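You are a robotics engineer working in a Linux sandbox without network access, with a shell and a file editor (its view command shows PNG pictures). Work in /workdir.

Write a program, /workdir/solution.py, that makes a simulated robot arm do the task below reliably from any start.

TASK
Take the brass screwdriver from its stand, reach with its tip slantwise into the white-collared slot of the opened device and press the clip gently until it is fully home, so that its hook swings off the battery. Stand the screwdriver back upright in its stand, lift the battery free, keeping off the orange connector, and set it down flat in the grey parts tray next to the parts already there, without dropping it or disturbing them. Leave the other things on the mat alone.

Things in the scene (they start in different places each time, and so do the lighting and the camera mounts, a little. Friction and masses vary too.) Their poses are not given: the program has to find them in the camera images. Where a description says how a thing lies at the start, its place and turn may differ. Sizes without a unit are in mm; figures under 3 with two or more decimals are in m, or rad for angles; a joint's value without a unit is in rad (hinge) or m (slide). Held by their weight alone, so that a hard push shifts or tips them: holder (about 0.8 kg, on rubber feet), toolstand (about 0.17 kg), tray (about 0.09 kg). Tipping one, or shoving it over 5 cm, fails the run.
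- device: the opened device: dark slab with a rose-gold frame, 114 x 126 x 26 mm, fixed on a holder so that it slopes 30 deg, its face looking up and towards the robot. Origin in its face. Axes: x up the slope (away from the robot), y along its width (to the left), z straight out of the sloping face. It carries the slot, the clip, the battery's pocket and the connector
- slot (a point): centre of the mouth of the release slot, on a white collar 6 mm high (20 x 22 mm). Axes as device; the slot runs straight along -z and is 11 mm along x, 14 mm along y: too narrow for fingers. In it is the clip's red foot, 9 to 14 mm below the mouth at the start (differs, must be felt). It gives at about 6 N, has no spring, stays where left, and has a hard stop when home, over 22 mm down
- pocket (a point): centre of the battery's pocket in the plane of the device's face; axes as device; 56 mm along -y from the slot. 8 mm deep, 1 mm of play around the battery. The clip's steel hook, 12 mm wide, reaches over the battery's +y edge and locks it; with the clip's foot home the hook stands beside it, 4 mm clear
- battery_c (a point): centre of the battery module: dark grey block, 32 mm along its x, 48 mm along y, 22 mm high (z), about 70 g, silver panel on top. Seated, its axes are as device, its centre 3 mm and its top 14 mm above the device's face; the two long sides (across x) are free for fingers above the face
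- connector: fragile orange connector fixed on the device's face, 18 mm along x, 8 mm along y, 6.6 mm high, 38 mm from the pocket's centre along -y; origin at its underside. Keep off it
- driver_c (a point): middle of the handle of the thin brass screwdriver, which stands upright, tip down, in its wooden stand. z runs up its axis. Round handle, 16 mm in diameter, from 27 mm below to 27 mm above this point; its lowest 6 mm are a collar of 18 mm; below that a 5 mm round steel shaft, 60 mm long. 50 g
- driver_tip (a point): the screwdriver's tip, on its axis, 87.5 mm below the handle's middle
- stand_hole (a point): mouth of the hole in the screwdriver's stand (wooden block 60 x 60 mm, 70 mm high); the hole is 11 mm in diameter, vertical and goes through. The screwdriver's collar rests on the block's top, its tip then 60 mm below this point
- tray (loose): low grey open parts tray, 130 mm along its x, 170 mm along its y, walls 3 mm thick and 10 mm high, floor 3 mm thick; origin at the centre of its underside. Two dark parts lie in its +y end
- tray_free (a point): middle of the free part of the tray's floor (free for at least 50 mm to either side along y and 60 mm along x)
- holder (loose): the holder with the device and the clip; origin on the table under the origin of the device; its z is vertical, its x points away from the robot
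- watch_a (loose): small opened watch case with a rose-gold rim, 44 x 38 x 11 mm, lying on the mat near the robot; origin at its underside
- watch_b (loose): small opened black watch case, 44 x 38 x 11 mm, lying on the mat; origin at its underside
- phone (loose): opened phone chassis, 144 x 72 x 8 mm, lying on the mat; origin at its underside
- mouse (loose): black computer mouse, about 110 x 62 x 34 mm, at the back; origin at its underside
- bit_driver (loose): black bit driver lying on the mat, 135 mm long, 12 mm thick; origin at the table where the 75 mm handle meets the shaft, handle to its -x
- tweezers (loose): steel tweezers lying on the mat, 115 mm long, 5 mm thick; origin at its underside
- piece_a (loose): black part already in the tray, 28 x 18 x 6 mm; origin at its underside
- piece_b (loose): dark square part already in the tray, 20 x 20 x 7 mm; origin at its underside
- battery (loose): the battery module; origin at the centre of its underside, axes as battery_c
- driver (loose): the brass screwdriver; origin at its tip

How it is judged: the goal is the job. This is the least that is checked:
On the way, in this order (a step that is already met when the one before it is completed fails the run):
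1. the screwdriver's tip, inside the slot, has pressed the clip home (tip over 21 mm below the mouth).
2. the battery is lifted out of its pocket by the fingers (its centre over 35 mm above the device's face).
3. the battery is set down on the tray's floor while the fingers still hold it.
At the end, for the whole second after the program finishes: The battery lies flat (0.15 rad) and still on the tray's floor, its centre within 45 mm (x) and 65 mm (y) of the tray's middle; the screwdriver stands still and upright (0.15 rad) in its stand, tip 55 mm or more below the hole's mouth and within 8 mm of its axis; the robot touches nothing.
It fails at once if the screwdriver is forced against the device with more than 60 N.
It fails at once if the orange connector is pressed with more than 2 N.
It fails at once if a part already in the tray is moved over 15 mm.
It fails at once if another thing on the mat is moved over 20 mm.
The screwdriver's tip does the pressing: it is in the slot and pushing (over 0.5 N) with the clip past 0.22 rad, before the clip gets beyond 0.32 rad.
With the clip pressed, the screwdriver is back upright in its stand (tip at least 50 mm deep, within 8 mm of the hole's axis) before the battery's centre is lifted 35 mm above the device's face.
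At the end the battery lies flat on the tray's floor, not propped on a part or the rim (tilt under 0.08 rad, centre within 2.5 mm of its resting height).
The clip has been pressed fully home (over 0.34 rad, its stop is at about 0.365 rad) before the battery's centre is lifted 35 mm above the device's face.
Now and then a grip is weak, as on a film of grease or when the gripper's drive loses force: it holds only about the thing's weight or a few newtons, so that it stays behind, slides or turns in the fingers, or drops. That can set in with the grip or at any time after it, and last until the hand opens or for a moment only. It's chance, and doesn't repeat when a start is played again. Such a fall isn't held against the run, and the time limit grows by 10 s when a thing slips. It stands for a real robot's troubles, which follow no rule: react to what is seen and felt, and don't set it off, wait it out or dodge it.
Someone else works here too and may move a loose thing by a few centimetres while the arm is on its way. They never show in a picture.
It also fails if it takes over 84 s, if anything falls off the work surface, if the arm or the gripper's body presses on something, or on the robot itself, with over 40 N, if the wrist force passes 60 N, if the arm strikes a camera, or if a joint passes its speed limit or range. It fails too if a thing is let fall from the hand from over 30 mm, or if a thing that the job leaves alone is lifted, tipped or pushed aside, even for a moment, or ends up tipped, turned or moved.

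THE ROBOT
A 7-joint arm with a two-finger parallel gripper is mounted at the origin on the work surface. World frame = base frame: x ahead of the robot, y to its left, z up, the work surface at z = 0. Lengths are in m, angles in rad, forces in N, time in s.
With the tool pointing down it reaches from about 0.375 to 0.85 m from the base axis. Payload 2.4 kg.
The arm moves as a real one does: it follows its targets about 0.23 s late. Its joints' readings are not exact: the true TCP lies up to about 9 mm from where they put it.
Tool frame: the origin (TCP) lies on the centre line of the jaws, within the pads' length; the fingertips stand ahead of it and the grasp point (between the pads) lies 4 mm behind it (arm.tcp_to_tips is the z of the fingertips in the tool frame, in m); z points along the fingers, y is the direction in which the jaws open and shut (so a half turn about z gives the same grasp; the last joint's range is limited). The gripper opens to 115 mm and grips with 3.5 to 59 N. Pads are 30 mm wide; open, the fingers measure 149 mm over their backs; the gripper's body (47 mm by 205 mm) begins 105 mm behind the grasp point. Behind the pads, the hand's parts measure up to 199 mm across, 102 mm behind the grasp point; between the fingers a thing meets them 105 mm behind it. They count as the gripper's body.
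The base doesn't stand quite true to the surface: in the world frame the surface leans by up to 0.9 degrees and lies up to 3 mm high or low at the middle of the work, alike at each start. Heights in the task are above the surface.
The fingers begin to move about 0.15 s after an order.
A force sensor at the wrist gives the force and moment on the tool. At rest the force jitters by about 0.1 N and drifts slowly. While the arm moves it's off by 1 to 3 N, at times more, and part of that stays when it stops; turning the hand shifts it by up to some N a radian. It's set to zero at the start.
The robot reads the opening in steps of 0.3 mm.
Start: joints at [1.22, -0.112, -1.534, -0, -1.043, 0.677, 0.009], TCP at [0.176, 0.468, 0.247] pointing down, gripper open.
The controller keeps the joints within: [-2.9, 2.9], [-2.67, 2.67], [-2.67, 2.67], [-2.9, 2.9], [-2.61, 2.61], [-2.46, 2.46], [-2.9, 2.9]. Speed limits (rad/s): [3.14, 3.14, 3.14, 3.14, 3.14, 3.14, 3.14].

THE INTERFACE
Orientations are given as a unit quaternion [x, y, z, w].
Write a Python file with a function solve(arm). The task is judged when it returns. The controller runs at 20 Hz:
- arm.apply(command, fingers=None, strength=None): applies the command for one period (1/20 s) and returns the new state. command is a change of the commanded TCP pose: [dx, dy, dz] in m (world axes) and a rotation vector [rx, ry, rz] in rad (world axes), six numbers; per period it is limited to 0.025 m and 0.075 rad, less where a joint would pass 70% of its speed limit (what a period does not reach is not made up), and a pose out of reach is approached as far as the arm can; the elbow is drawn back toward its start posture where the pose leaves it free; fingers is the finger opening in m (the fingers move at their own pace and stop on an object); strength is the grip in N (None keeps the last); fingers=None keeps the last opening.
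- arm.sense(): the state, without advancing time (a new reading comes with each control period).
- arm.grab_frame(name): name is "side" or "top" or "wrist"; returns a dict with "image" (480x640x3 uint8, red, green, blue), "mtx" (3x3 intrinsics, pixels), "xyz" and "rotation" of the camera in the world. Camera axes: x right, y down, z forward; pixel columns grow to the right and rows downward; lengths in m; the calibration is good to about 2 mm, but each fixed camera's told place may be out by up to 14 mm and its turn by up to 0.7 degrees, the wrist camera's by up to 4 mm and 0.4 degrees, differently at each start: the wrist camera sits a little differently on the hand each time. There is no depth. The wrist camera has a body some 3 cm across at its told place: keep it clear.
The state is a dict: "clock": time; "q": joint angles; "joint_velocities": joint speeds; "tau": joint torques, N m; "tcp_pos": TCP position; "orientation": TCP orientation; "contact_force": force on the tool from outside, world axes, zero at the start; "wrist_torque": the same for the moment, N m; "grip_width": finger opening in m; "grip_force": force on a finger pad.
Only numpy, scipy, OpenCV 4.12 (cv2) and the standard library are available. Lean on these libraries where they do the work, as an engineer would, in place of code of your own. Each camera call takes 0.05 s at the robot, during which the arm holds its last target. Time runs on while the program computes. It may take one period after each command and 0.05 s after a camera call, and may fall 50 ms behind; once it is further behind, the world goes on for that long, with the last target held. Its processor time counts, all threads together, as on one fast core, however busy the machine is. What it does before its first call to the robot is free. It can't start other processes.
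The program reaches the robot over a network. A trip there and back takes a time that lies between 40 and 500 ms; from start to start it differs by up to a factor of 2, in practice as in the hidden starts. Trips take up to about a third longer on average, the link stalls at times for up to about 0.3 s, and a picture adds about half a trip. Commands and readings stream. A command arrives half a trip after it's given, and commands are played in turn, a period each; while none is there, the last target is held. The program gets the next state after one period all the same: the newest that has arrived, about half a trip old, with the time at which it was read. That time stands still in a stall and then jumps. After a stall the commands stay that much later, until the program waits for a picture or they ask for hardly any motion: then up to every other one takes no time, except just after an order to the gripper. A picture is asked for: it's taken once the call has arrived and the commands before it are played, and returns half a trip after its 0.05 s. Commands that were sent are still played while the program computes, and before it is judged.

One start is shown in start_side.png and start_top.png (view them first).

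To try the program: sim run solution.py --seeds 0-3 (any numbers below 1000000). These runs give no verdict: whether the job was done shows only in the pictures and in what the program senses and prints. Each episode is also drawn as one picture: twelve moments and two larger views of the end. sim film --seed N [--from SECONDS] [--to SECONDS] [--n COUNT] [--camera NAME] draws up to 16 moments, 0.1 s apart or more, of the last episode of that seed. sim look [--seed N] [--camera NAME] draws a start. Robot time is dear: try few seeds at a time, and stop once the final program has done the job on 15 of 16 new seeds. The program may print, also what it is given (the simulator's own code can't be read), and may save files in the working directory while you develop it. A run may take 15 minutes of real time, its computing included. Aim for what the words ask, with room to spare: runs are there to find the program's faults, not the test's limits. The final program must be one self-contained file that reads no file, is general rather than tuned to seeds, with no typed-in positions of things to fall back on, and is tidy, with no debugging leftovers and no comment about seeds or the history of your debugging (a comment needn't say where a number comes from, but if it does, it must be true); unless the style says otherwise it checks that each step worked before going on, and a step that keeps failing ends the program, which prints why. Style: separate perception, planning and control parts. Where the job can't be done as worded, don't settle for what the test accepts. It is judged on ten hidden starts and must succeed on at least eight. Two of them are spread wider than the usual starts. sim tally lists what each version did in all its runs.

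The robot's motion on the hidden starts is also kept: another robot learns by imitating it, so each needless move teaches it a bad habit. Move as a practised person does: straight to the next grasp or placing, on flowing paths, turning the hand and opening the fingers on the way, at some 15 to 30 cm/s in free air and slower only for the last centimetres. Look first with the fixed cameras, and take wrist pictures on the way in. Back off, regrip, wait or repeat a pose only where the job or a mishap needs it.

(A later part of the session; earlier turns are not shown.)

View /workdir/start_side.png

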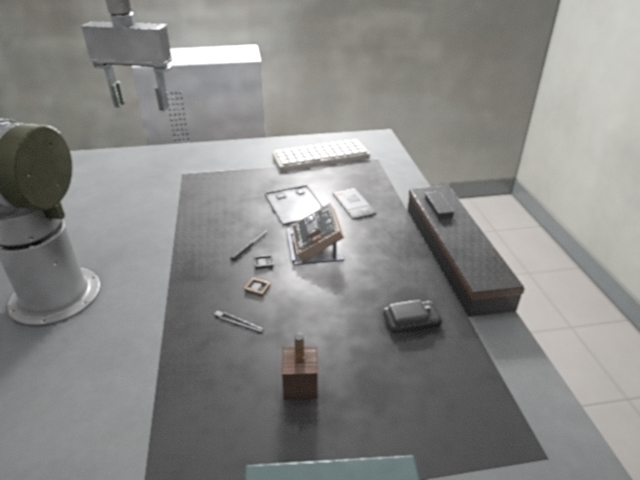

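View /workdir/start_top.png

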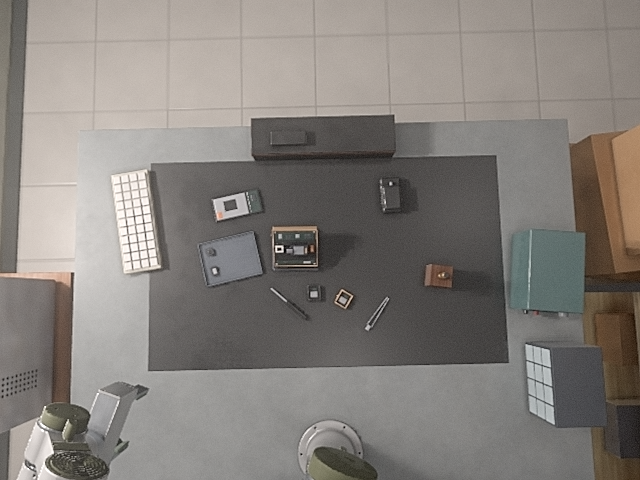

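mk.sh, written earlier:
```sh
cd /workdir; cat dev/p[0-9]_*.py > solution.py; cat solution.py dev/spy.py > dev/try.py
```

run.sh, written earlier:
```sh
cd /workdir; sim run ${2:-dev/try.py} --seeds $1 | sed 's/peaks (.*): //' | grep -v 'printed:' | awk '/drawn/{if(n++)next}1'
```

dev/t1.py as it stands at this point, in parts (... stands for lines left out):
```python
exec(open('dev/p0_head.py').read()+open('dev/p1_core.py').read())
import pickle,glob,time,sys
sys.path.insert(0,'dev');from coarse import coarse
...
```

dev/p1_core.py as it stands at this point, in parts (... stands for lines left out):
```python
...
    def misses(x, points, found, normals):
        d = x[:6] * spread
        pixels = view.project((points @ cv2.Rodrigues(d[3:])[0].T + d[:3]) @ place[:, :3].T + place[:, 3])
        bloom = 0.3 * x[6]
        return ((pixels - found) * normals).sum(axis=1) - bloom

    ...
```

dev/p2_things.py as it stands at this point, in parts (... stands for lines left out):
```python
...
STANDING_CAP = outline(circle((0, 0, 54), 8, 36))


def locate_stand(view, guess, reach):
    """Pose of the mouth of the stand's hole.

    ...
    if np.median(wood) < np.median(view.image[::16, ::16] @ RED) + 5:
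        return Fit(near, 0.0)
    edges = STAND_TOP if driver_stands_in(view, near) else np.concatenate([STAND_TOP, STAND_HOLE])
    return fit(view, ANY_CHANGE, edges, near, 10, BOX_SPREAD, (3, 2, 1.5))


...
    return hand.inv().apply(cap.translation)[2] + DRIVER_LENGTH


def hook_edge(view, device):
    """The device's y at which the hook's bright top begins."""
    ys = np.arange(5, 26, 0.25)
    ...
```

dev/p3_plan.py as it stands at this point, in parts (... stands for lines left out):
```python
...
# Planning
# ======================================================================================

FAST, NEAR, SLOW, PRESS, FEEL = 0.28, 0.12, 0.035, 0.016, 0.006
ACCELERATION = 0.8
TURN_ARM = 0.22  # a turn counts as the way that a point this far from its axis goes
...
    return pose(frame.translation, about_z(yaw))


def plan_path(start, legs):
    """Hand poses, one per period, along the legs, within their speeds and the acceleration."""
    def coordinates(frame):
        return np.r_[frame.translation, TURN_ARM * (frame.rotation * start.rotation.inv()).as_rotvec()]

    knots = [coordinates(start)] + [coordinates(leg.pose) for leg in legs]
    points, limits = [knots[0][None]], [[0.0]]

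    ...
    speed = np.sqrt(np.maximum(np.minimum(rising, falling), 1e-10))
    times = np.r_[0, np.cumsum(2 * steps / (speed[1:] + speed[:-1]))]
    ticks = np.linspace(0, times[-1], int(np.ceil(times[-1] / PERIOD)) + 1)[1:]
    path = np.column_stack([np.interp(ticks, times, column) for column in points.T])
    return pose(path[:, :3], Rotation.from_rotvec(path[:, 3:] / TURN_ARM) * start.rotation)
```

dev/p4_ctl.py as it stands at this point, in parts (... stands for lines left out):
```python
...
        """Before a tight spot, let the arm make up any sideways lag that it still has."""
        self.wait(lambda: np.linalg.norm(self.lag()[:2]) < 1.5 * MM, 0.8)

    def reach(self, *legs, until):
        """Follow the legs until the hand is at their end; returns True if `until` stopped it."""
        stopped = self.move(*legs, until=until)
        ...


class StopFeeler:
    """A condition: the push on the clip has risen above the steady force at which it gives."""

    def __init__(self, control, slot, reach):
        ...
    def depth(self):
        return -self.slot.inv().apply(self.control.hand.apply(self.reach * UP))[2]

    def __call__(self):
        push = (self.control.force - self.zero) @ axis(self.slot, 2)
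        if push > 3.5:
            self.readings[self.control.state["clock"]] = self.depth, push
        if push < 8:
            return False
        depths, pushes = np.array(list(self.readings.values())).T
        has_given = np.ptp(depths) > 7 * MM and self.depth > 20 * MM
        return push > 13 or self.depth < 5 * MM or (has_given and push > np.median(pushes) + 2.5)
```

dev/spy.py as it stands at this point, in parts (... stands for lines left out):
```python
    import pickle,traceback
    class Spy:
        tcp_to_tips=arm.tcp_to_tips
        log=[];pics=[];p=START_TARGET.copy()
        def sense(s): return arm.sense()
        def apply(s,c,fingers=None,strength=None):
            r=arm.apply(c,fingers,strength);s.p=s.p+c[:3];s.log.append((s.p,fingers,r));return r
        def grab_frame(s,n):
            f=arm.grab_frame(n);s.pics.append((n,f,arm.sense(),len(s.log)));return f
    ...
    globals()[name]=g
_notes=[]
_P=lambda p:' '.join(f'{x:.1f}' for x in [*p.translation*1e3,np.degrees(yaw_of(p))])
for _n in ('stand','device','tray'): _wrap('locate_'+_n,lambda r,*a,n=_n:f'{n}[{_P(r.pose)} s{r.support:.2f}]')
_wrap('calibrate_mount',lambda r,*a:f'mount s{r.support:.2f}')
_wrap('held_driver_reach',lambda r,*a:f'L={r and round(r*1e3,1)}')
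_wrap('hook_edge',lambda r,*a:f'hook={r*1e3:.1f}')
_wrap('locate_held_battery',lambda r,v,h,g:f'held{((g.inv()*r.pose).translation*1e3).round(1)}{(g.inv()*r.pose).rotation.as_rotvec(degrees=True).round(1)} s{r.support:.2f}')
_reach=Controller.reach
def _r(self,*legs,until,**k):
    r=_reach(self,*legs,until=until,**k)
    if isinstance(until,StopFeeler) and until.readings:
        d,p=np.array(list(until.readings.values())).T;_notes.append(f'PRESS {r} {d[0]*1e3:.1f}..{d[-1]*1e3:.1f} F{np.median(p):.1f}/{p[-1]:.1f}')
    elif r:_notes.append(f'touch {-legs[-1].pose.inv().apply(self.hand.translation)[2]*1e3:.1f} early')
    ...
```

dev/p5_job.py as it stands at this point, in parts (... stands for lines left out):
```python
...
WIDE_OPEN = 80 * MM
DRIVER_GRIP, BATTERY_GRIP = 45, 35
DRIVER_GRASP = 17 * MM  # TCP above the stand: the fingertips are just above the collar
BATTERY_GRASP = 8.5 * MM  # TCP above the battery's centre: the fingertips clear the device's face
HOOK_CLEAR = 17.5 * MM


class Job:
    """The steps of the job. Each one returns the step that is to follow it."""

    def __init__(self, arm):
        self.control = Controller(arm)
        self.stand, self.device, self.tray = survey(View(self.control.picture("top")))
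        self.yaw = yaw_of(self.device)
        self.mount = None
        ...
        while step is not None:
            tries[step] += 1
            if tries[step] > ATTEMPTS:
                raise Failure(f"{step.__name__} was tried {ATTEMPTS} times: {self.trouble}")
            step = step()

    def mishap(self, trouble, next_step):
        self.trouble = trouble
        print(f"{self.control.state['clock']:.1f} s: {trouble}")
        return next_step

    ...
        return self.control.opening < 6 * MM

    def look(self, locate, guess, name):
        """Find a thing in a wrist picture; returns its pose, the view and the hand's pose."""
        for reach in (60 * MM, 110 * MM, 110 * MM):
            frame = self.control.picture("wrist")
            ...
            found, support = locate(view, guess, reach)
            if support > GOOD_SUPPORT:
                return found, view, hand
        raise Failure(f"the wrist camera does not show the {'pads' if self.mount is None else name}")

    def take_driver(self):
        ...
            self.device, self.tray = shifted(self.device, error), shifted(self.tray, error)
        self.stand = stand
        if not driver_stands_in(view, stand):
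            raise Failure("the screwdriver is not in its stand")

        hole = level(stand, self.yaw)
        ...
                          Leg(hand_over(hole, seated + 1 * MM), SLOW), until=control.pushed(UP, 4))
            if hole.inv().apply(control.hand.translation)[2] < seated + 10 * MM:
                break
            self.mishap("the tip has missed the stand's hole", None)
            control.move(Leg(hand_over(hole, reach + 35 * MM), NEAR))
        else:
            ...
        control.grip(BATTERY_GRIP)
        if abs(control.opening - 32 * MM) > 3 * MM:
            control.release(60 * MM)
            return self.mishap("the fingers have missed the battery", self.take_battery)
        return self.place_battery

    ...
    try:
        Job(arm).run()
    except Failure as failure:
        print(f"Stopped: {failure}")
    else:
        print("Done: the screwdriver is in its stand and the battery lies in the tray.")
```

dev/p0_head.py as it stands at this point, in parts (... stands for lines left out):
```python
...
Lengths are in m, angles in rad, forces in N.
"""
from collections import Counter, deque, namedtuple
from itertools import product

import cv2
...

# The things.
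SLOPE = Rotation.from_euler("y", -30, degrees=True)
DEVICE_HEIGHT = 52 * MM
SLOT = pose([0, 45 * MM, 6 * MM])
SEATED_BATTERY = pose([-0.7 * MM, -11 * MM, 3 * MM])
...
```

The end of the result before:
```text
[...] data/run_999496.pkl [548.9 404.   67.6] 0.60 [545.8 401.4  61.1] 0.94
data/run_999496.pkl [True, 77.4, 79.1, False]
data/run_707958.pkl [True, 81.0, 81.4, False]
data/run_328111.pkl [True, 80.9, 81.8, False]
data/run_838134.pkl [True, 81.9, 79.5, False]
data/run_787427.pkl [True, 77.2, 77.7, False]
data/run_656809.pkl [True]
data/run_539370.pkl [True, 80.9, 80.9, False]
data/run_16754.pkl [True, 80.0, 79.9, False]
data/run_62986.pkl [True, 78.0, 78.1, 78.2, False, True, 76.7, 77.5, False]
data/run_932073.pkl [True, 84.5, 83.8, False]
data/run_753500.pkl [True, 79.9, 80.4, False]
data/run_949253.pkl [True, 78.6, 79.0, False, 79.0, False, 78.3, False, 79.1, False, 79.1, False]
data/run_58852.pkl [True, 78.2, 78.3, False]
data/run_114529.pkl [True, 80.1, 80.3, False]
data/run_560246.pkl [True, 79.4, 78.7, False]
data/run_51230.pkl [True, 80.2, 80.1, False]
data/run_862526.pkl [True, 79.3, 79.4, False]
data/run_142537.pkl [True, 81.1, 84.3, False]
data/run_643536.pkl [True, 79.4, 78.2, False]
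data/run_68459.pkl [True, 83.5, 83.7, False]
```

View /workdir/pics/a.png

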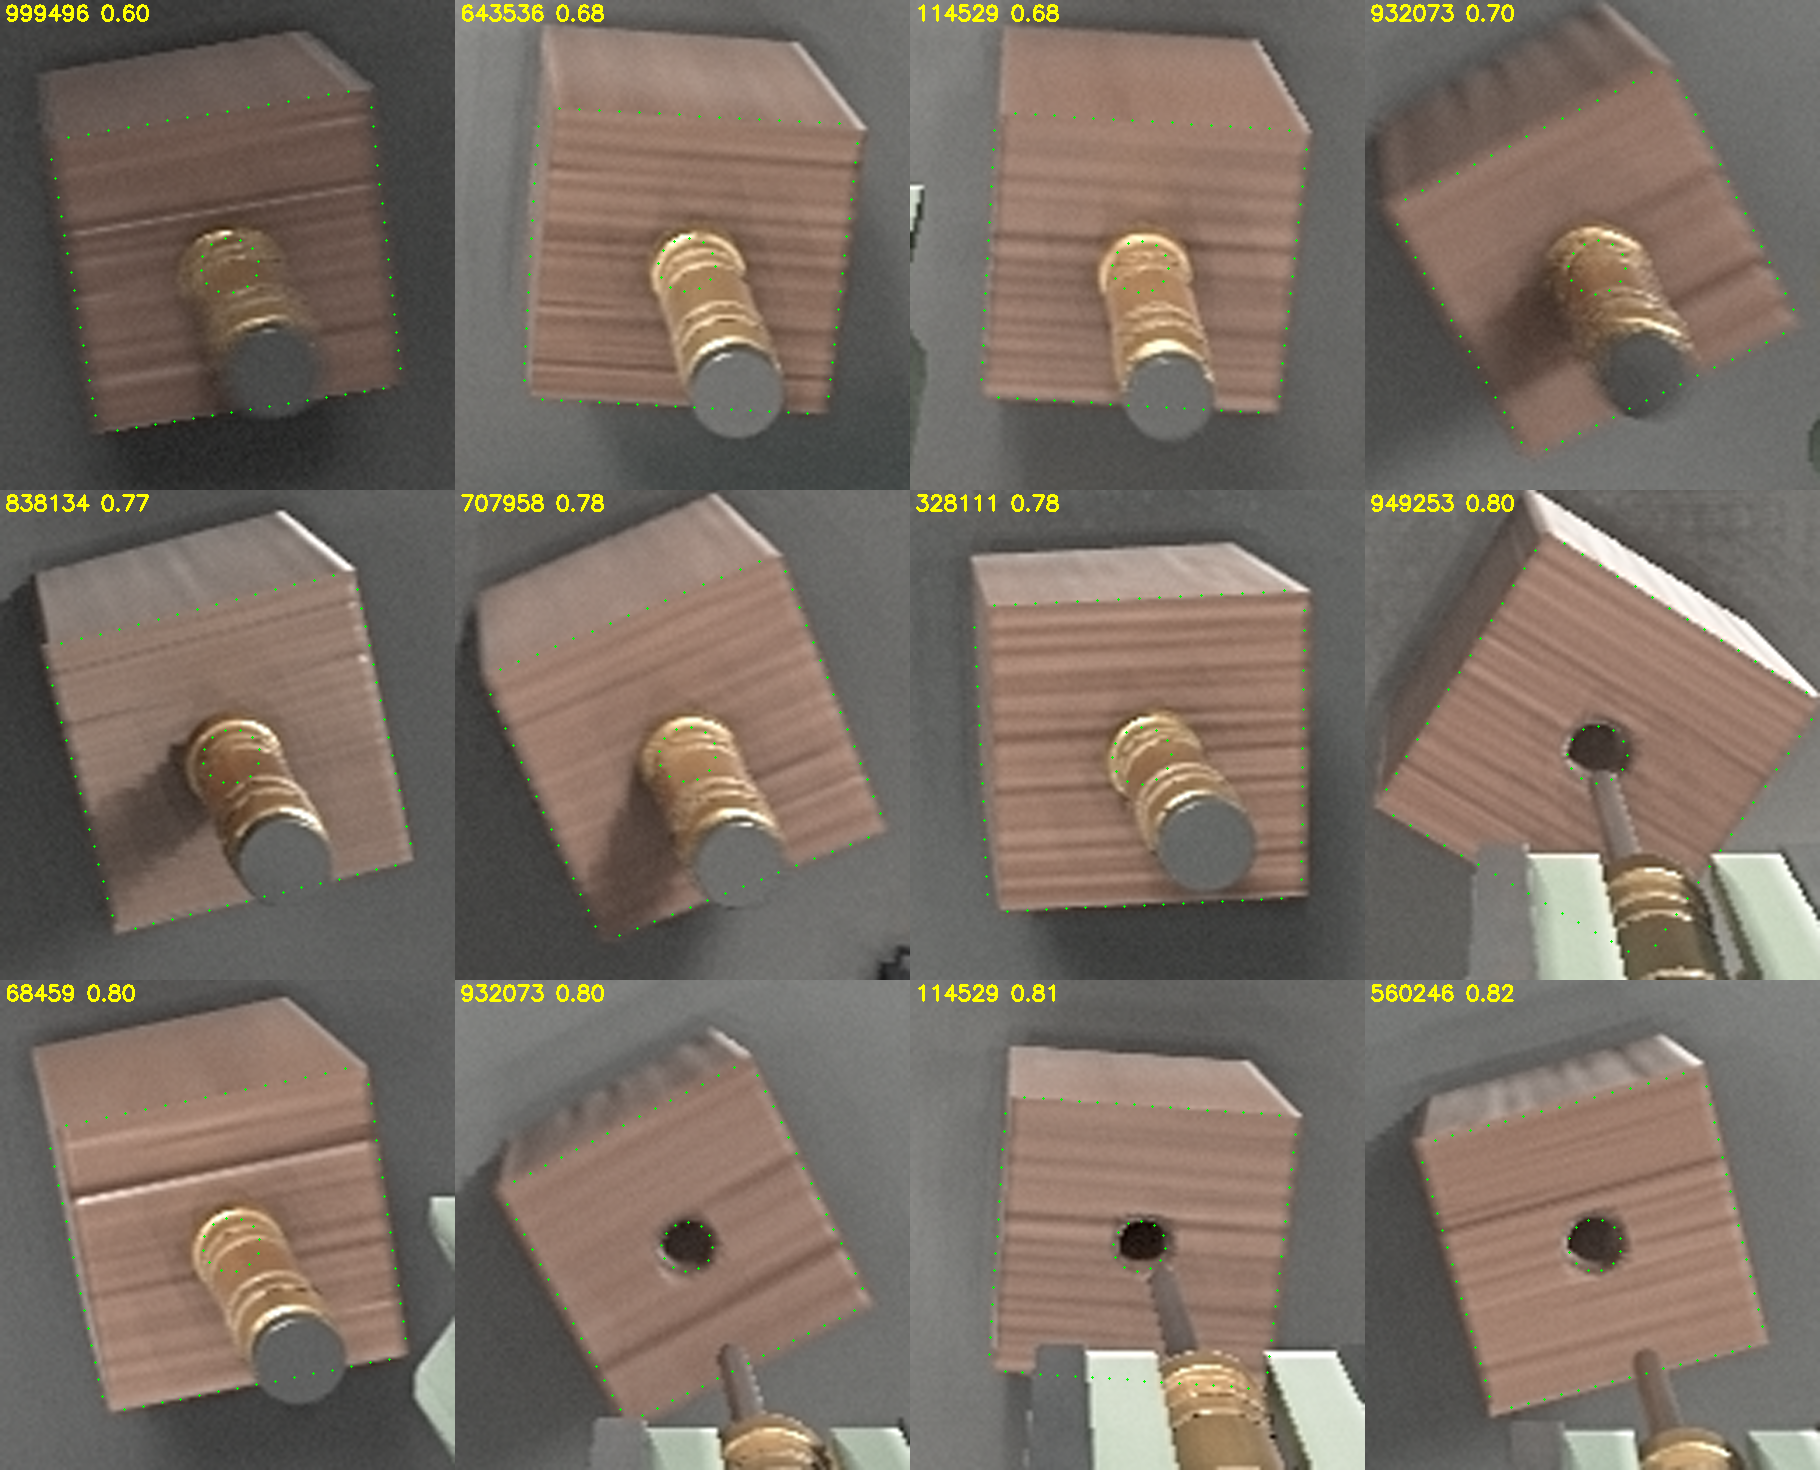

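```bash
cd /workdir; python3 - <<'E'
s=open('dev/p1_core.py').read()
s=s.replace("bloom = 0.3 * x[6]","bloom = 0.0 if colour is ANY_CHANGE else 0.3 * x[6]  # bright patches show a little too large")
open('dev/p1_core.py','w').write(s)

s=open('dev/p2_things.py').read()
s=s.replace("def locate_stand(view, guess, reach):","def locate_stand(view, guess, reach, height_spread=8 * MM):")
s=s.replace("    return fit(view, ANY_CHANGE, edges, near, 10, BOX_SPREAD, (3, 2, 1.5))","    spread = np.r_[BOX_SPREAD[:2], height_spread, BOX_SPREAD[3:]]\n    return fit(view, ANY_CHANGE, edges, near, 10, spread, (4, 2.5, 1.5))")
s=s.replace('''def hook_edge''','''HANDLE_BODY = np.concatenate([circle((0, 0, z), 8, 16) for z in (-27, 25)])
LYING_HANDLE = outline(rectangle((-25, 27), (-8, 8), 0), 3 * MM)
LYING_SHAFT = outline(rectangle((27, 87.5), (-2.5, 2.5), 0))


def is_brass(view, points):
    return np.percentile(view.colour_at(BRASS, points[None]), 25) > np.median(view.image[::16, ::16] @ BRASS) + 4


def locate_driver_in_slot(view, slot):
    """Pose of the tip of a screwdriver that leans in the slot, or None."""
    rest = np.array([-3 * MM, 0, 0])
    lean = Rotation.from_euler("y", -0.25)
    for reach in (30 * MM, 8 * MM):
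        middle = slot * pose(rest, lean) * pose(65 * MM * UP)
        middle = search(view, BRASS, silhouette(view, HANDLE_BODY, middle), middle, 6, reach, 2 * MM, (0,),
                        middle.rotation.as_matrix().T)
        lean = Rotation.align_vectors([slot.inv().apply(middle.translation) - rest], [UP])[0]
    cap = slot * pose(rest, lean) * pose(92 * MM * UP)
    rim = outline(circle((0, 0, 0), 8.1, 36))
    cap = search(view, ANY_CHANGE, rim, cap, 18, 8 * MM, 0.7 * MM, (0,), cap.rotation.as_matrix().T)
    cap, support = fit(view, ANY_CHANGE, rim, cap, 8, np.array([3 * MM, 3 * MM, 6 * MM, 1e-4, 1e-4, 1e-4]), (3, 2))
    cap = slot.inv().apply(cap.translation)
    tip = slot * pose(cap, Rotation.align_vectors([cap - rest], [UP])[0]) * pose(-DRIVER_LENGTH * UP)
    return tip if support > 0.5 and is_brass(view, tip.apply(np.outer(np.arange(58, 76, 2) * MM, UP))) else None


def locate_lying_driver(view, guess, reach):
    """Pose of the handle's middle of a lying screwdriver, with x towards its tip and z up."""
    rough = search(view, BRASS, LYING_HANDLE, guess, 8, reach, 4 * MM, np.linspace(0, np.pi, 18, endpoint=False))
    spread = np.array([5 * MM, 5 * MM, 1 * MM, 1e-4, 1e-4, 0.2])
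    rough = fit(view, BRASS, LYING_HANDLE, rough, 2, spread).pose
    if not is_brass(view, rough.apply(np.outer(np.arange(-20, 21, 4) * MM, (1, 0, 0)))):
        return Fit(rough, 0.0)
    edges = np.concatenate([LYING_HANDLE, LYING_SHAFT])
    return max((fit(view, ANY_CHANGE, edges, rough * pose(rotation=about_z(turn)), 14, spread, (4, 2))
                for turn in (0, np.pi)), key=lambda result: result.support)


def hook_edge''')
open('dev/p2_things.py','w').write(s)

s=open('dev/p3_plan.py').read()
s=s.replace("0.28, 0.12, 0.035, 0.016, 0.006","0.28, 0.12, 0.032, 0.016, 0.006")
s=s.replace('''def plan_path(start, legs):
    """Hand poses, one per period, along the legs, within their speeds and the acceleration."""
    def coordinates(frame):
        return np.r_[frame.translation, TURN_ARM * (frame.rotation * start.rotation.inv()).as_rotvec()]

''','''def raised(frame, height):
    """The frame moved along its own z axis."""
    return frame * pose(height * UP)


def backed_off(hand, distance):
    return raised(hand, -distance)


def wrapped(angle):
    return (angle + np.pi) % (2 * np.pi) - np.pi


def middle_yaw(position):
    """The hand's yaw that leaves the last joint in the middle of its range: the camera faces outwards."""
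    return np.arctan2(position[1], position[0]) - np.pi / 2


def coordinates(hand):
    """Position, tilt and yaw of the hand, the yaw counted so that no turn crosses the last joint's gap."""
    tilt = Rotation.align_vectors([axis(hand, 2)], [-UP])[0]
    yaw = (tilt.inv() * hand.rotation * HAND_DOWN.inv()).as_rotvec()[2]
    middle = middle_yaw(hand.translation)
    return np.r_[hand.translation, TURN_ARM * np.r_[tilt.as_rotvec()[:2], middle + wrapped(yaw - middle)]]


def hand_poses(path):
    """The inverse of coordinates, for many rows."""
    turns = path[:, 3:] / TURN_ARM
    tilt, yaw = Rotation.from_rotvec(turns * (1, 1, 0)), Rotation.from_rotvec(turns * UP)
    return pose(path[:, :3], tilt * yaw * HAND_DOWN)


def handier(hand):
    """Of a grasp and its half turn, the one that leaves the last joint more room."""
    yaw = coordinates(hand)[5] / TURN_ARM - middle_yaw(hand.translation)
    return hand if -1.1 < yaw < 2.1 else hand * pose(rotation=about_z(np.pi))


def lying_driver_grasp(handle):
    """A grasp that slants towards the tip, so that the hand stays clear of the stand when the tip is down."""
    slant = Rotation.from_euler("y", -30, degrees=True) * about_z(-np.pi / 2) * HAND_DOWN
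    return handier(handle * pose([3 * MM, 0, 8 * MM], slant))


def plan_path(start, legs):
    """Hand poses, one per period, along the legs, within their speeds and the acceleration."""
''')
s=s.replace("""    path = np.column_stack([np.interp(ticks, times, column) for column in points.T])
    return pose(path[:, :3], Rotation.from_rotvec(path[:, 3:] / TURN_ARM) * start.rotation)""","""    return hand_poses(np.column_stack([np.interp(ticks, times, column) for column in points.T]))""")
open('dev/p3_plan.py','w').write(s)

s=open('dev/p4_ctl.py').read()
s=s.replace('''    def reach(self''','''    def settle(self):
        """Come to rest, and make up for any commands that a joint's limit has cut short."""
        for _ in range(2):
            if self.wait(lambda: np.linalg.norm(coordinates(self.hand) - coordinates(self.target)) < 2 * MM, 1.2):
                return
            wanted, self.target = self.target, self.hand
            self.move(Leg(wanted, NEAR))

    def reach(self''')
s=s.replace('''    def __call__(self):
        push = (self.control.force - self.zero) @ axis(self.slot, 2)
''','''    @property
    def push(self):
        return (self.control.force - self.zero) @ axis(self.slot, 2)

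    def touches(self):
        return self.push > 3.5

    def is_stopped(self):
        """Whether the push has risen above the steady force at which the clip gives."""
        push = self.push
''').replace("        if push > 3.5:\n","        if self.touches():\n").replace('''"""A condition: the push on the clip has risen above the steady force at which it gives."""''','''"""Follows the depth of the screwdriver's tip in the slot and the force on it."""''').replace("StopFeeler","ClipFeeler")
s=s.replace("np.ptp(depths) > 7 * MM","np.ptp(depths) > 5 * MM").replace("push > 13 or","push > 11.5 or")
open('dev/p4_ctl.py','w').write(s)
s=open('dev/spy.py').read()
s=s.replace("    if isinstance(until,StopFeeler)","    until=getattr(until,'__self__',None)\n    if isinstance(until,ClipFeeler)")
s=s.replace("""            r=arm.apply(c,fingers,strength);""","""            if fingers is not None: s.want=fingers
            if fingers==0.0: s.grips+=1;s.t0=len(s.log)
            if s.fault and s.grips==s.fault[0] and s.want==0:
                n=len(s.log)-s.t0-round(s.fault[1]*20)
                if s.fault[2]=='weak':
                    if n==0: fingers,strength=0.0,3.5
                elif n==0: fingers=arm.sense()['grip_width']+.0015;print('FAULT at',arm.sense()['clock'])
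                elif n==round(s.fault[2]*20): fingers=0.0
            r=arm.apply(c,fingers,strength);""").replace("p=START_TARGET.copy()","p=START_TARGET.copy();grips=0;want=None;fault=None").replace(";return f",";s.fault=FAULTS.get(int(abs(s.pics[0][1]['xyz'].sum())*1e7)%10**6);return f")
s=s.replace("('stand','device','tray')","[n[7:] for n in list(globals()) if n.startswith('locate_') and n[7:] not in ('box','held_battery','driver_in_slot')]")
s=s.replace("_wrap('hook","_wrap('locate_driver_in_slot',lambda r,v,s:f'inslot {r is not None and (((s.inv()*r).translation*1e3).round(1),(s.inv()*r).rotation.as_rotvec(degrees=True).round(1))}')\n_wrap('hook")
open('dev/spy.py','w').write("FAULTS={}\n"+s)
E
cat > dev/p5_job.py <<'E'
# ======================================================================================
# The job
# ======================================================================================

ATTEMPTS = 4
GOOD_SUPPORT = 0.45
WIDE_OPEN = 80 * MM
DRIVER_GRIP, BATTERY_GRIP = 45, 35
DRIVER_REACH = SHAFT_LENGTH + 17 * MM  # TCP to tip, with the fingertips just above the collar
BATTERY_GRASP = 8.5 * MM  # TCP above the battery's centre: the fingertips clear the device's face
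HOOK_CLEAR = 17.5 * MM


class Job:
    """The steps of the job. Each one returns the step that is to follow it.

    A step that ends in a tight spot leaves the legs that lead out of it in way_out,
    so that the next step can join them to its own way in without a stop.
    """

    def __init__(self, arm):
        self.control = Controller(arm)
        self.stand, self.device, self.tray = survey(View(self.control.picture("top")))
        self.yaw = yaw_of(self.device)
        self.mount = None
        self.grasp = None  # the hand's pose in the frame of the thing it holds
        self.way_out = []
        self.clip_home = False
        self.trouble = None

    def run(self):
        step, tries = self.take_driver, Counter()
        while step is not None:
            tries[step] += 1
            if tries[step] > ATTEMPTS:
                raise Failure(f"{step.__name__} was tried {ATTEMPTS} times: {self.trouble}")
            step = step()

    def mishap(self, trouble, next_step):
        self.trouble = trouble
        print(f"{self.control.state['clock']:.1f} s: {trouble}")
        return next_step

    def travel(self, *legs):
        """Move through free air; returns False if the thing in the hand is lost on the way."""
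        control = self.control
        legs, self.way_out = [*self.way_out, *legs], []

        def bumped():
            return np.linalg.norm(control.force) > 35

        def lost():
            return self.grasp is not None and control.opening < 6 * MM

        control.move(*legs, until=lambda: bumped() or lost())
        if bumped():
            control.ease_off()
            raise Failure("the hand has run into something")
        if self.trouble and not lost():
            control.settle()
        return not lost()

    def let_go(self, opening):
        self.control.release(opening)
        self.grasp = None

    def look(self, locate, guess, name):
        """Find a thing in a wrist picture; returns its pose, the view and the hand's pose."""
        control = self.control
        for reach in (60 * MM, 110 * MM, 110 * MM):
            frame = control.picture("wrist")
            if self.mount is None:
                mount, support = calibrate_mount(frame, control.opening)
                self.mount = mount if support > 0.4 else None
            if self.mount is not None:
                view, hand = wrist_view(frame, self.mount, control.opening)
                found, support = locate(view, guess, reach)
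                if support > GOOD_SUPPORT:
                    return found, view, hand
            control.move(Leg(control.target * pose([15 * MM, 0, -25 * MM]), NEAR))
            control.settle()
        raise Failure(f"the wrist camera does not show the {'pads' if self.mount is None else name}")

    def close_on(self, grasp, opening, depth, strength, widths):
        """Go down around a thing over the last `depth` and grip it; returns whether that worked."""
        control = self.control
        control.set_fingers(opening)
        self.way_out = [Leg(backed_off(grasp, depth + 10 * MM), NEAR, 10 * MM)]
        if control.reach(Leg(backed_off(grasp, depth), FAST, 10 * MM), Leg(backed_off(grasp, 12 * MM), NEAR),
                         Leg(grasp, 2 * SLOW), until=control.pushed(-axis(grasp, 2), 6)):
            if np.linalg.norm(control.hand.translation - grasp.translation) > 4 * MM:
                return False
        control.grip(strength)
        if not widths[0] < control.opening < widths[1]:
            control.release(opening)
            return False
        self.way_out = [Leg(backed_off(grasp, 6 * MM), SLOW)]
        return True

    def point_at(self, mouth):
        """Bring the screwdriver's tip to just above a mouth, along its axis."""
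        self.control.move(Leg(raised(mouth, 22 * MM) * self.grasp, NEAR, 10 * MM),
                          Leg(raised(mouth, 12 * MM) * self.grasp, NEAR), Leg(raised(mouth, 4 * MM) * self.grasp, SLOW))
        self.control.line_up()

    # The screwdriver.

    def take_driver(self):
        first_look = self.mount is None
        self.control.set_fingers(WIDE_OPEN)
        self.travel(Leg(hand_over(level(self.stand, self.yaw), 92 * MM)))
        stand, view, _ = self.look(locate_stand, self.stand, "stand")
        if first_look:  # the top camera is out by about as much for the other things
            error = np.clip(stand.translation - self.stand.translation, -25 * MM, 25 * MM) * (1, 1, 0.7)
            self.device, self.tray = shifted(self.device, error), shifted(self.tray, error)
        self.stand = stand
        if not driver_stands_in(view, stand):
            return self.mishap("the screwdriver is not in its stand", self.pick_up_driver)

        tip, grasp = raised(level(stand, self.yaw), -SHAFT_LENGTH), hand_over(pose(), DRIVER_REACH)
        if not self.close_on(tip * grasp, 32 * MM, 55 * MM, DRIVER_GRIP, (12 * MM, 19 * MM)):
            return self.mishap("the fingers have missed the handle", self.take_driver)
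        self.grasp = grasp
        self.way_out += [Leg(raised(tip, 35 * MM) * grasp, NEAR), Leg(raised(tip, 135 * MM) * grasp, FAST, 35 * MM)]
        return self.press_clip

    def press_clip(self):
        control, slot = self.control, self.device * SLOT
        if not self.travel(Leg(raised(slot, 80 * MM) * self.grasp, FAST, 50 * MM),
                           Leg(raised(slot, 45 * MM) * self.grasp)):
            return self.driver_lost()
        self.device, view, hand = self.look(locate_device, self.device, "device")
        reach = held_driver_reach(view, hand)
        if reach is None:
            return self.driver_lost()
        surplus = reach - self.grasp.translation[2]
        if abs(surplus) < 7 * MM and not self.trouble:  # the stand is lower by about this much than it looked
            self.stand = shifted(self.stand, -0.6 * surplus * UP)
        slot, self.grasp = self.device * SLOT, hand_over(pose(), reach)

        def down_to(depth, speed, blend=0.0):
            return Leg(raised(slot, -depth) * self.grasp, speed, blend)

        self.point_at(slot)
        feeler = ClipFeeler(control, slot, reach)
        control.move(down_to(10 * MM, SLOW), down_to(28 * MM, PRESS), until=feeler.touches)
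        almost_home = max(feeler.depth + 11 * MM, feeler.depth + control.lag()[2])
        stopped = control.reach(down_to(min(almost_home, 30 * MM), PRESS), down_to(40 * MM, FEEL),
                                until=feeler.is_stopped)
        self.way_out = [down_to(feeler.depth - 5 * MM, SLOW), down_to(min(feeler.depth - 6 * MM, 0), NEAR),
                        down_to(-80 * MM, FAST, 40 * MM)]
        self.clip_home = stopped and feeler.depth > 20 * MM
        if not self.clip_home:
            return self.mishap("the clip was not felt to reach its stop, so the grip is taken afresh", self.stow_driver)
        return self.stow_driver

    def stow_driver(self):
        hole = level(self.stand, self.yaw)
        if not self.travel(Leg(raised(hole, 75 * MM) * self.grasp, FAST, 50 * MM),
                           Leg(raised(hole, 45 * MM) * self.grasp)):
            return self.driver_lost()
        self.stand, view, hand = self.look(partial(locate_stand, height_spread=0.5 * MM), self.stand, "stand")
        reach = held_driver_reach(view, hand)
        if reach is None:
            return self.driver_lost()
        hole, self.grasp = level(self.stand, self.yaw), hand_over(pose(), reach)
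        if not self.lower_into(hole, min(SHAFT_LENGTH, reach - FINGERTIPS)):
            return self.mishap("the tip has missed the stand's hole", self.stow_driver)
        self.let_go(60 * MM)
        self.way_out = [Leg(hand_over(hole, 110 * MM), FAST, 35 * MM)]
        return self.take_battery if self.clip_home else self.take_driver

    def lower_into(self, hole, depth):
        """Lower the screwdriver until it rests on the stand; returns whether its shaft went in."""
        control = self.control
        self.point_at(hole)
        stages = ((10 * MM, SLOW), (depth - 11 * MM, NEAR), (depth - 3 * MM, SLOW), (depth + 7 * MM, FEEL))
        control.reach(*(Leg(raised(hole, -d) * self.grasp, speed) for d, speed in stages),
                      until=control.pushed(UP, 3.5))
        self.way_out = [Leg(raised(hole, 25 * MM) * self.grasp, NEAR)]
        return (hole.inv() * control.hand * self.grasp.inv()).translation[2] < 15 * MM - depth

    def driver_lost(self):
        """Choose where to look for a screwdriver that has left the hand."""
        tip = (self.control.hand * self.grasp.inv()).translation
        self.control.ease_off()
        self.let_go(WIDE_OPEN)
        next_step = self.pick_up_driver
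        for mouth, step in ((self.stand, self.take_driver), (self.device * SLOT, self.take_driver_from_slot)):
            if np.linalg.norm(mouth.inv().apply(tip)[:2]) < 25 * MM:
                next_step = step
        return self.mishap("the screwdriver has slipped out of the fingers", next_step)

    def take_driver_from_slot(self):
        self.travel(Leg(hand_over(self.device * SLOT, 135 * MM) * pose([20 * MM, 10 * MM, 0])))
        self.device, view, _ = self.look(locate_device, self.device, "device")
        tip = locate_driver_in_slot(view, self.device * SLOT)
        if tip is None:
            return self.pick_up_driver
        grasp = hand_over(pose(), DRIVER_REACH + 6 * MM)
        if not self.close_on(tip * grasp, 44 * MM, 52 * MM, DRIVER_GRIP, (12 * MM, 19 * MM)):
            return self.mishap("the fingers have missed the handle", self.take_driver_from_slot)
        self.grasp = grasp
        self.way_out += [Leg(raised(tip, 30 * MM) * grasp, NEAR), Leg(raised(tip, 90 * MM) * grasp, FAST, 35 * MM)]
        return self.stow_driver if self.clip_home else self.press_clip

    def pick_up_driver(self):
        handle = self.search_table(locate_lying_driver, 8.5 * MM, "screwdriver")
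        hand = lying_driver_grasp(handle)
        self.travel(Leg(shifted(hand, 130 * MM * UP), FAST, 40 * MM), Leg(backed_off(hand, 60 * MM)))
        handle, _, _ = self.look(locate_lying_driver, handle, "screwdriver")
        hand = pose(lying_driver_grasp(handle).translation, hand.rotation)
        if not self.close_on(hand, 34 * MM, 25 * MM, DRIVER_GRIP, (10 * MM, 21 * MM)):
            return self.mishap("the fingers have missed the lying screwdriver", self.pick_up_driver)
        tip = handle * pose([87.5 * MM, 0, 0], Rotation.from_euler("y", -90, degrees=True))
        self.grasp = tip.inv() * self.control.hand
        self.way_out += [Leg(shifted(hand, 200 * MM * UP), FAST, 50 * MM)]
        return self.stand_driver_up

    def stand_driver_up(self):
        """Put a screwdriver that is held slantwise into its stand, the hand leaning over the table's middle."""
        yaw = middle_yaw(self.stand.translation) + (0 if self.stand.translation[1] > 0 else np.pi)
        if not self.travel(Leg(raised(level(self.stand, yaw), 60 * MM) * self.grasp, FAST, 30 * MM),
                           Leg(raised(level(self.stand, yaw), 30 * MM) * self.grasp)):
            return self.driver_lost()
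        self.stand, _, _ = self.look(partial(locate_stand, height_spread=2 * MM), self.stand, "stand")
        if not self.lower_into(level(self.stand, yaw), SHAFT_LENGTH):
            return self.mishap("the tip has missed the stand's hole", self.stand_driver_up)
        self.let_go(WIDE_OPEN)
        self.way_out = [Leg(shifted(self.control.target, 70 * MM * UP), NEAR, 15 * MM)]
        return self.take_battery if self.clip_home else self.take_driver

    def search_table(self, locate, height, name):
        """Look down for a fallen thing, first where it was lost and then along the ways it was carried."""
        control = self.control
        control.set_fingers(WIDE_OPEN)
        for place in (raised(control.hand, 50 * MM), self.device, self.stand, self.tray):
            floor = pose([*place.translation[:2], self.table_height(place.translation)], about_z(self.yaw))
            above = hand_over(floor, 190 * MM)
            self.travel(Leg(pose([*control.target.translation[:2], above.translation[2]], control.target.rotation),
                            FAST, 40 * MM), Leg(above * pose([70 * MM, 0, 0])))
            view, _ = wrist_view(control.picture("wrist"), self.mount, control.opening)
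            view.hide(self.device.apply(DEVICE_BOX))
            view.hide(self.stand.apply(STAND_BOX))
            found, support = locate(view, raised(floor, height), 200 * MM)
            if support > GOOD_SUPPORT:
                return found
        raise Failure(f"the fallen {name} is nowhere to be seen")

    def table_height(self, position):
        """Height of what a thing lies on at this place: the tray's floor, or the table beside the device."""
        in_tray = np.all(np.abs(self.tray.inv().apply(position)[:2]) < TRAY_BOX.max(axis=0)[:2])
        return self.device.translation[2] - DEVICE_HEIGHT + in_tray * TRAY_FREE.translation[2]

    # The battery.

    def take_battery(self):
        battery = self.device * SEATED_BATTERY
        self.control.set_fingers(60 * MM)
        self.travel(Leg(hand_over(battery, 120 * MM), FAST, 60 * MM), Leg(hand_over(battery, 55 * MM)))
        self.device, view, _ = self.look(locate_device, self.device, "device")
        if hook_edge(view, self.device) < HOOK_CLEAR:
            self.clip_home = False
            self.way_out = [Leg(hand_over(battery, 140 * MM), FAST, 40 * MM)]
            return self.mishap("the hook is still over the battery", self.take_driver)
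        battery, grasp = self.device * SEATED_BATTERY, hand_over(pose(), BATTERY_GRASP)
        if not self.close_on(battery * grasp, 46 * MM, 24 * MM, BATTERY_GRIP, (29 * MM, 35 * MM)):
            return self.mishap("the fingers have missed the battery", self.take_battery)
        self.grasp = grasp
        self.way_out += [Leg(raised(battery, 14 * MM) * grasp, NEAR),
                         Leg(raised(battery, 70 * MM) * grasp, FAST, 30 * MM)]
        return self.place_battery

    def place_battery(self):
        control = self.control
        rest = raised(level(self.tray * TRAY_FREE, self.yaw), 11 * MM)
        if not self.travel(Leg(raised(rest, 85 * MM) * self.grasp, FAST, 70 * MM),
                           Leg(raised(rest, 40 * MM) * self.grasp)):
            return self.battery_lost()
        self.tray, view, hand = self.look(locate_tray, self.tray, "tray")
        held, support = locate_held_battery(view, hand, hand * self.grasp.inv())
        rest = raised(level(self.tray * TRAY_FREE, self.yaw), 11 * MM)
        stages = ((22 * MM, NEAR, 10 * MM), (10 * MM, NEAR, 0), (3 * MM, SLOW, 0), (-12 * MM, FEEL, 0))
        control.reach(*(Leg(raised(rest, h) * self.grasp, speed, blend) for h, speed, blend in stages),
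                      until=control.pushed(UP, 3))
        self.let_go(52 * MM)
        self.travel(Leg(hand_over(rest, 70 * MM)))
        control.picture("wrist")

    def battery_lost(self):
        self.control.ease_off()
        self.let_go(WIDE_OPEN)
        self.mishap("battery lost", None)
        self.search_table(lambda *a: Fit(None, 1), 0, "")
        for n in ("top", "side"):
            self.control.picture(n)


def solve(arm):
    try:
        Job(arm).run()
    except Failure as failure:
        print(f"Stopped: {failure}")
    else:
        print("Done: the screwdriver is in its stand and the battery lies in the tray.")
E
sed -i 's/^from itertools/from functools import partial\nfrom itertools/; s/^SLOT = /DEVICE_BOX = box((-59, 59), (-65, 65), (-27, 3))\nSLOT = /; s/DEVICE_HEIGHT = 52/DEVICE_HEIGHT = 53/' dev/p0_head.py
cat > dev/fault.sh <<'E'
# usage: fault.sh seeds '{seed:(grip number, seconds after, seconds open)}'
cd /workdir; sh dev/mk.sh; (cat dev/try.py; echo "_K=[643536,656809,114529,62986,539370,787427,862526,328111,58852,949253,16754,753500,838134,142537,51230,932073,560246,68459,707958,999496,311518,149381,334071,24253]; FAULTS={_K[k]:v for k,v in $2.items()}") | sed 's#data/run_#data/run_f#' > dev/tryf.py; sh dev/run.sh $1 dev/tryf.py
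E
sh dev/fault.sh 1-8 '{1:(1,0.55,1.3),2:(1,2.0,0.5),3:(1,6.3,2.5),4:(2,0.55,0.8),5:(2,1.0,0.4),6:(2,1.5,0.4),7:(2,1.8,0.4),8:(2,2.2,0.4)}'
```

```text
seed 1: ran (17.1 s, 0.51 s of it while the program computed)
  {'wrist_N': 3.59, 'joint_speed': 0.33}
    FAULT at 3.775
    6.1 s: the screwdriver has slipped out of the fingers
    Stopped: the fallen screwdriver is nowhere to be seen
    key 656809
    mount s0.78 | stand[423.5 276.5 64.0 1.5 s0.92] | lying_driver[629.8 117.3 4.3 104.6 s0.00] | lying_driver[490.2 -87.1 4.9 118.1 s0.31] | lying_driver[499.5 84.5 4.3 112.0 s0.00] | lying_driver[571.4 -257.8 7.3 22.0 s0.00]
seed 2: ran (24.32 s, 0.3 s of it while the program computed)
  {'wrist_N': 3.97, 'joint_speed': 0.43}
    FAULT at 7.2917
    8.8 s: the screwdriver has slipped out of the fingers
    Stopped: the wrist camera does not show the stand
    key 114529
    mount s0.72 | stand[446.6 -346.5 64.3 -15.6 s0.68] | lying_driver[376.8 -48.7 5.5 -102.0 s0.71] | lying_driver[380.8 -60.6 6.4 -100.5 s0.54] | stand[463.6 -381.5 64.3 -29.3 s0.00] | stand[373.6 -383.5 64.3 -29.3 s0.00] | stand[415.3 -413.3 64.3 -13.2 s0.00]
seed 3: ran (31.59 s, 0.61 s of it while the program computed)
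  {'wrist_N': 13.57, 'joint_speed': 0.43}
    FAULT at 11.725
    14.0 s: the screwdriver has slipped out of the fingers
    15.3 s: the screwdriver is not in its stand
    Stopped: the wrist camera does not show the stand
    key 62986
    mount s0.70 | stand[585.9 -260.6 63.6 1.0 s0.94] | device[505.8 -77.9 46.9 2.7 s0.92] | L=77.8 | PRESS True 13.8..26.7 F6.3/9.7 | stand[583.6 -262.7 62.9 0.6 s0.91] | L=None | stand[584.3 -262.7 62.2 0.5 s0.90] | lying_driver[519.6 -450.8 2.4 80.0 s0.00] | lying_driver[593.9 -142.4 1.9 -157.3 s0.93] | lying_driver[588.4 -146.4 3.6 -157.7 s0.83] | stand[584.8 -268.2 62.2 1.9 s0.00] | stand[585.4 -268.6 62.2 0.1 s0.00] | stand[585.6 -268.2 62.2 -3.0 s0.00]
seed 4: ran (25.21 s, 0.22 s of it while the program computed)
  {'wrist_N': 12.64, 'joint_speed': 0.3}
    FAULT at 19.4417
    21.5 s: battery lost
    Done: the screwdriver is in its stand and the battery lies in the tray.
    key 539370
    mount s0.67 | stand[519.6 346.8 65.6 -1.0 s0.97] | device[635.7 65.1 48.6 -14.3 s0.93] | L=81.6 | PRESS True 16.4..30.1 F6.5/9.1 | stand[517.1 345.1 63.8 -1.3 s0.89] | L=81.3 | touch 4.9 early | device[636.0 66.9 47.6 -14.3 s1.00] | hook=19.5
seed 5: ran (29.18 s, 0.2 s of it while the program computed)
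  {'wrist_N': 14.0, 'joint_speed': 0.31}
    FAULT at 23.8333
    25.6 s: battery lost
    Done: the screwdriver is in its stand and the battery lies in the tray.
    key 787427
    mount s0.66 | stand[517.6 -318.9 62.6 -12.0 s0.85] | device[625.8 77.2 48.3 -7.3 s0.99] | L=76.5 | PRESS True 12.2..27.1 F6.1/10.1 | stand[515.3 -317.4 62.7 -11.8 s0.77] | L=76.5 | touch 7.8 early | device[626.1 78.4 47.4 -7.3 s1.00] | hook=19.8
seed 6: ran (29.87 s, 0.12 s of it while the program computed)
  {'wrist_N': 13.17, 'joint_speed': 0.29}
    FAULT at 22.9583
    Done: the screwdriver is in its stand and the battery lies in the tray.
    key 862526
    mount s0.72 | stand[580.8 -222.9 62.7 16.0 s0.88] | device[648.0 47.4 47.8 -4.1 s0.98] | L=78.5 | PRESS True 16.2..29.0 F6.7/9.3 | stand[578.4 -222.3 61.8 16.2 s0.87] | L=78.2 | touch 7.0 early | device[649.9 48.6 46.3 -5.0 s0.97] | hook=19.5 | tray[523.5 258.2 -5.8 12.1 s1.00] | held[  0.   6. -14.][-34.4  -0.   -0. ] s0.00 | touch 2.4 early
seed 7: ran (25.87 s, 0.29 s of it while the program computed)
  {'wrist_N': 43.08, 'joint_speed': 0.27}
    FAULT at 21.5417
    Done: the screwdriver is in its stand and the battery lies in the tray.
    key 328111
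    mount s0.65 | stand[590.7 313.2 68.5 -9.6 s0.78] | device[628.4 -46.5 47.3 -9.4 s0.89] | L=82.2 | PRESS True 14.5..27.2 F6.2/9.3 | stand[589.0 310.7 65.1 -10.0 s0.85] | L=82.4 | touch 5.3 early | device[629.7 -44.7 46.3 -9.9 s0.99] | hook=19.8 | tray[414.0 -171.4 -4.4 2.0 s0.97] | held[-1.3 -1.9 -1.7][0.8 0.  1.2] s0.34 | touch 23.1 early
seed 8: ran (28.07 s, 0.2 s of it while the program computed)
  {'wrist_N': 57.87, 'joint_speed': 0.33}
    FAULT at 23.65
    Done: the screwdriver is in its stand and the battery lies in the tray.
    key 58852
    mount s0.75 | stand[401.8 -328.6 65.2 -11.0 s0.82] | device[627.0 -73.4 45.5 9.9 s0.98] | L=78.7 | PRESS True 14.5..27.9 F5.4/9.9 | stand[399.9 -326.8 65.1 -11.0 s0.83] | L=78.2 | touch 6.2 early | device[627.7 -71.3 45.0 9.9 s0.98] | hook=19.5 | tray[458.7 219.0 -5.4 -3.1 s0.99] | held[1.4 3.  3. ][21.4 -4.2 -0.6] s0.36 | touch 24.4 early
seed 1 drawn, picture: /workdir/pics/film_62_1.png
8 run
```

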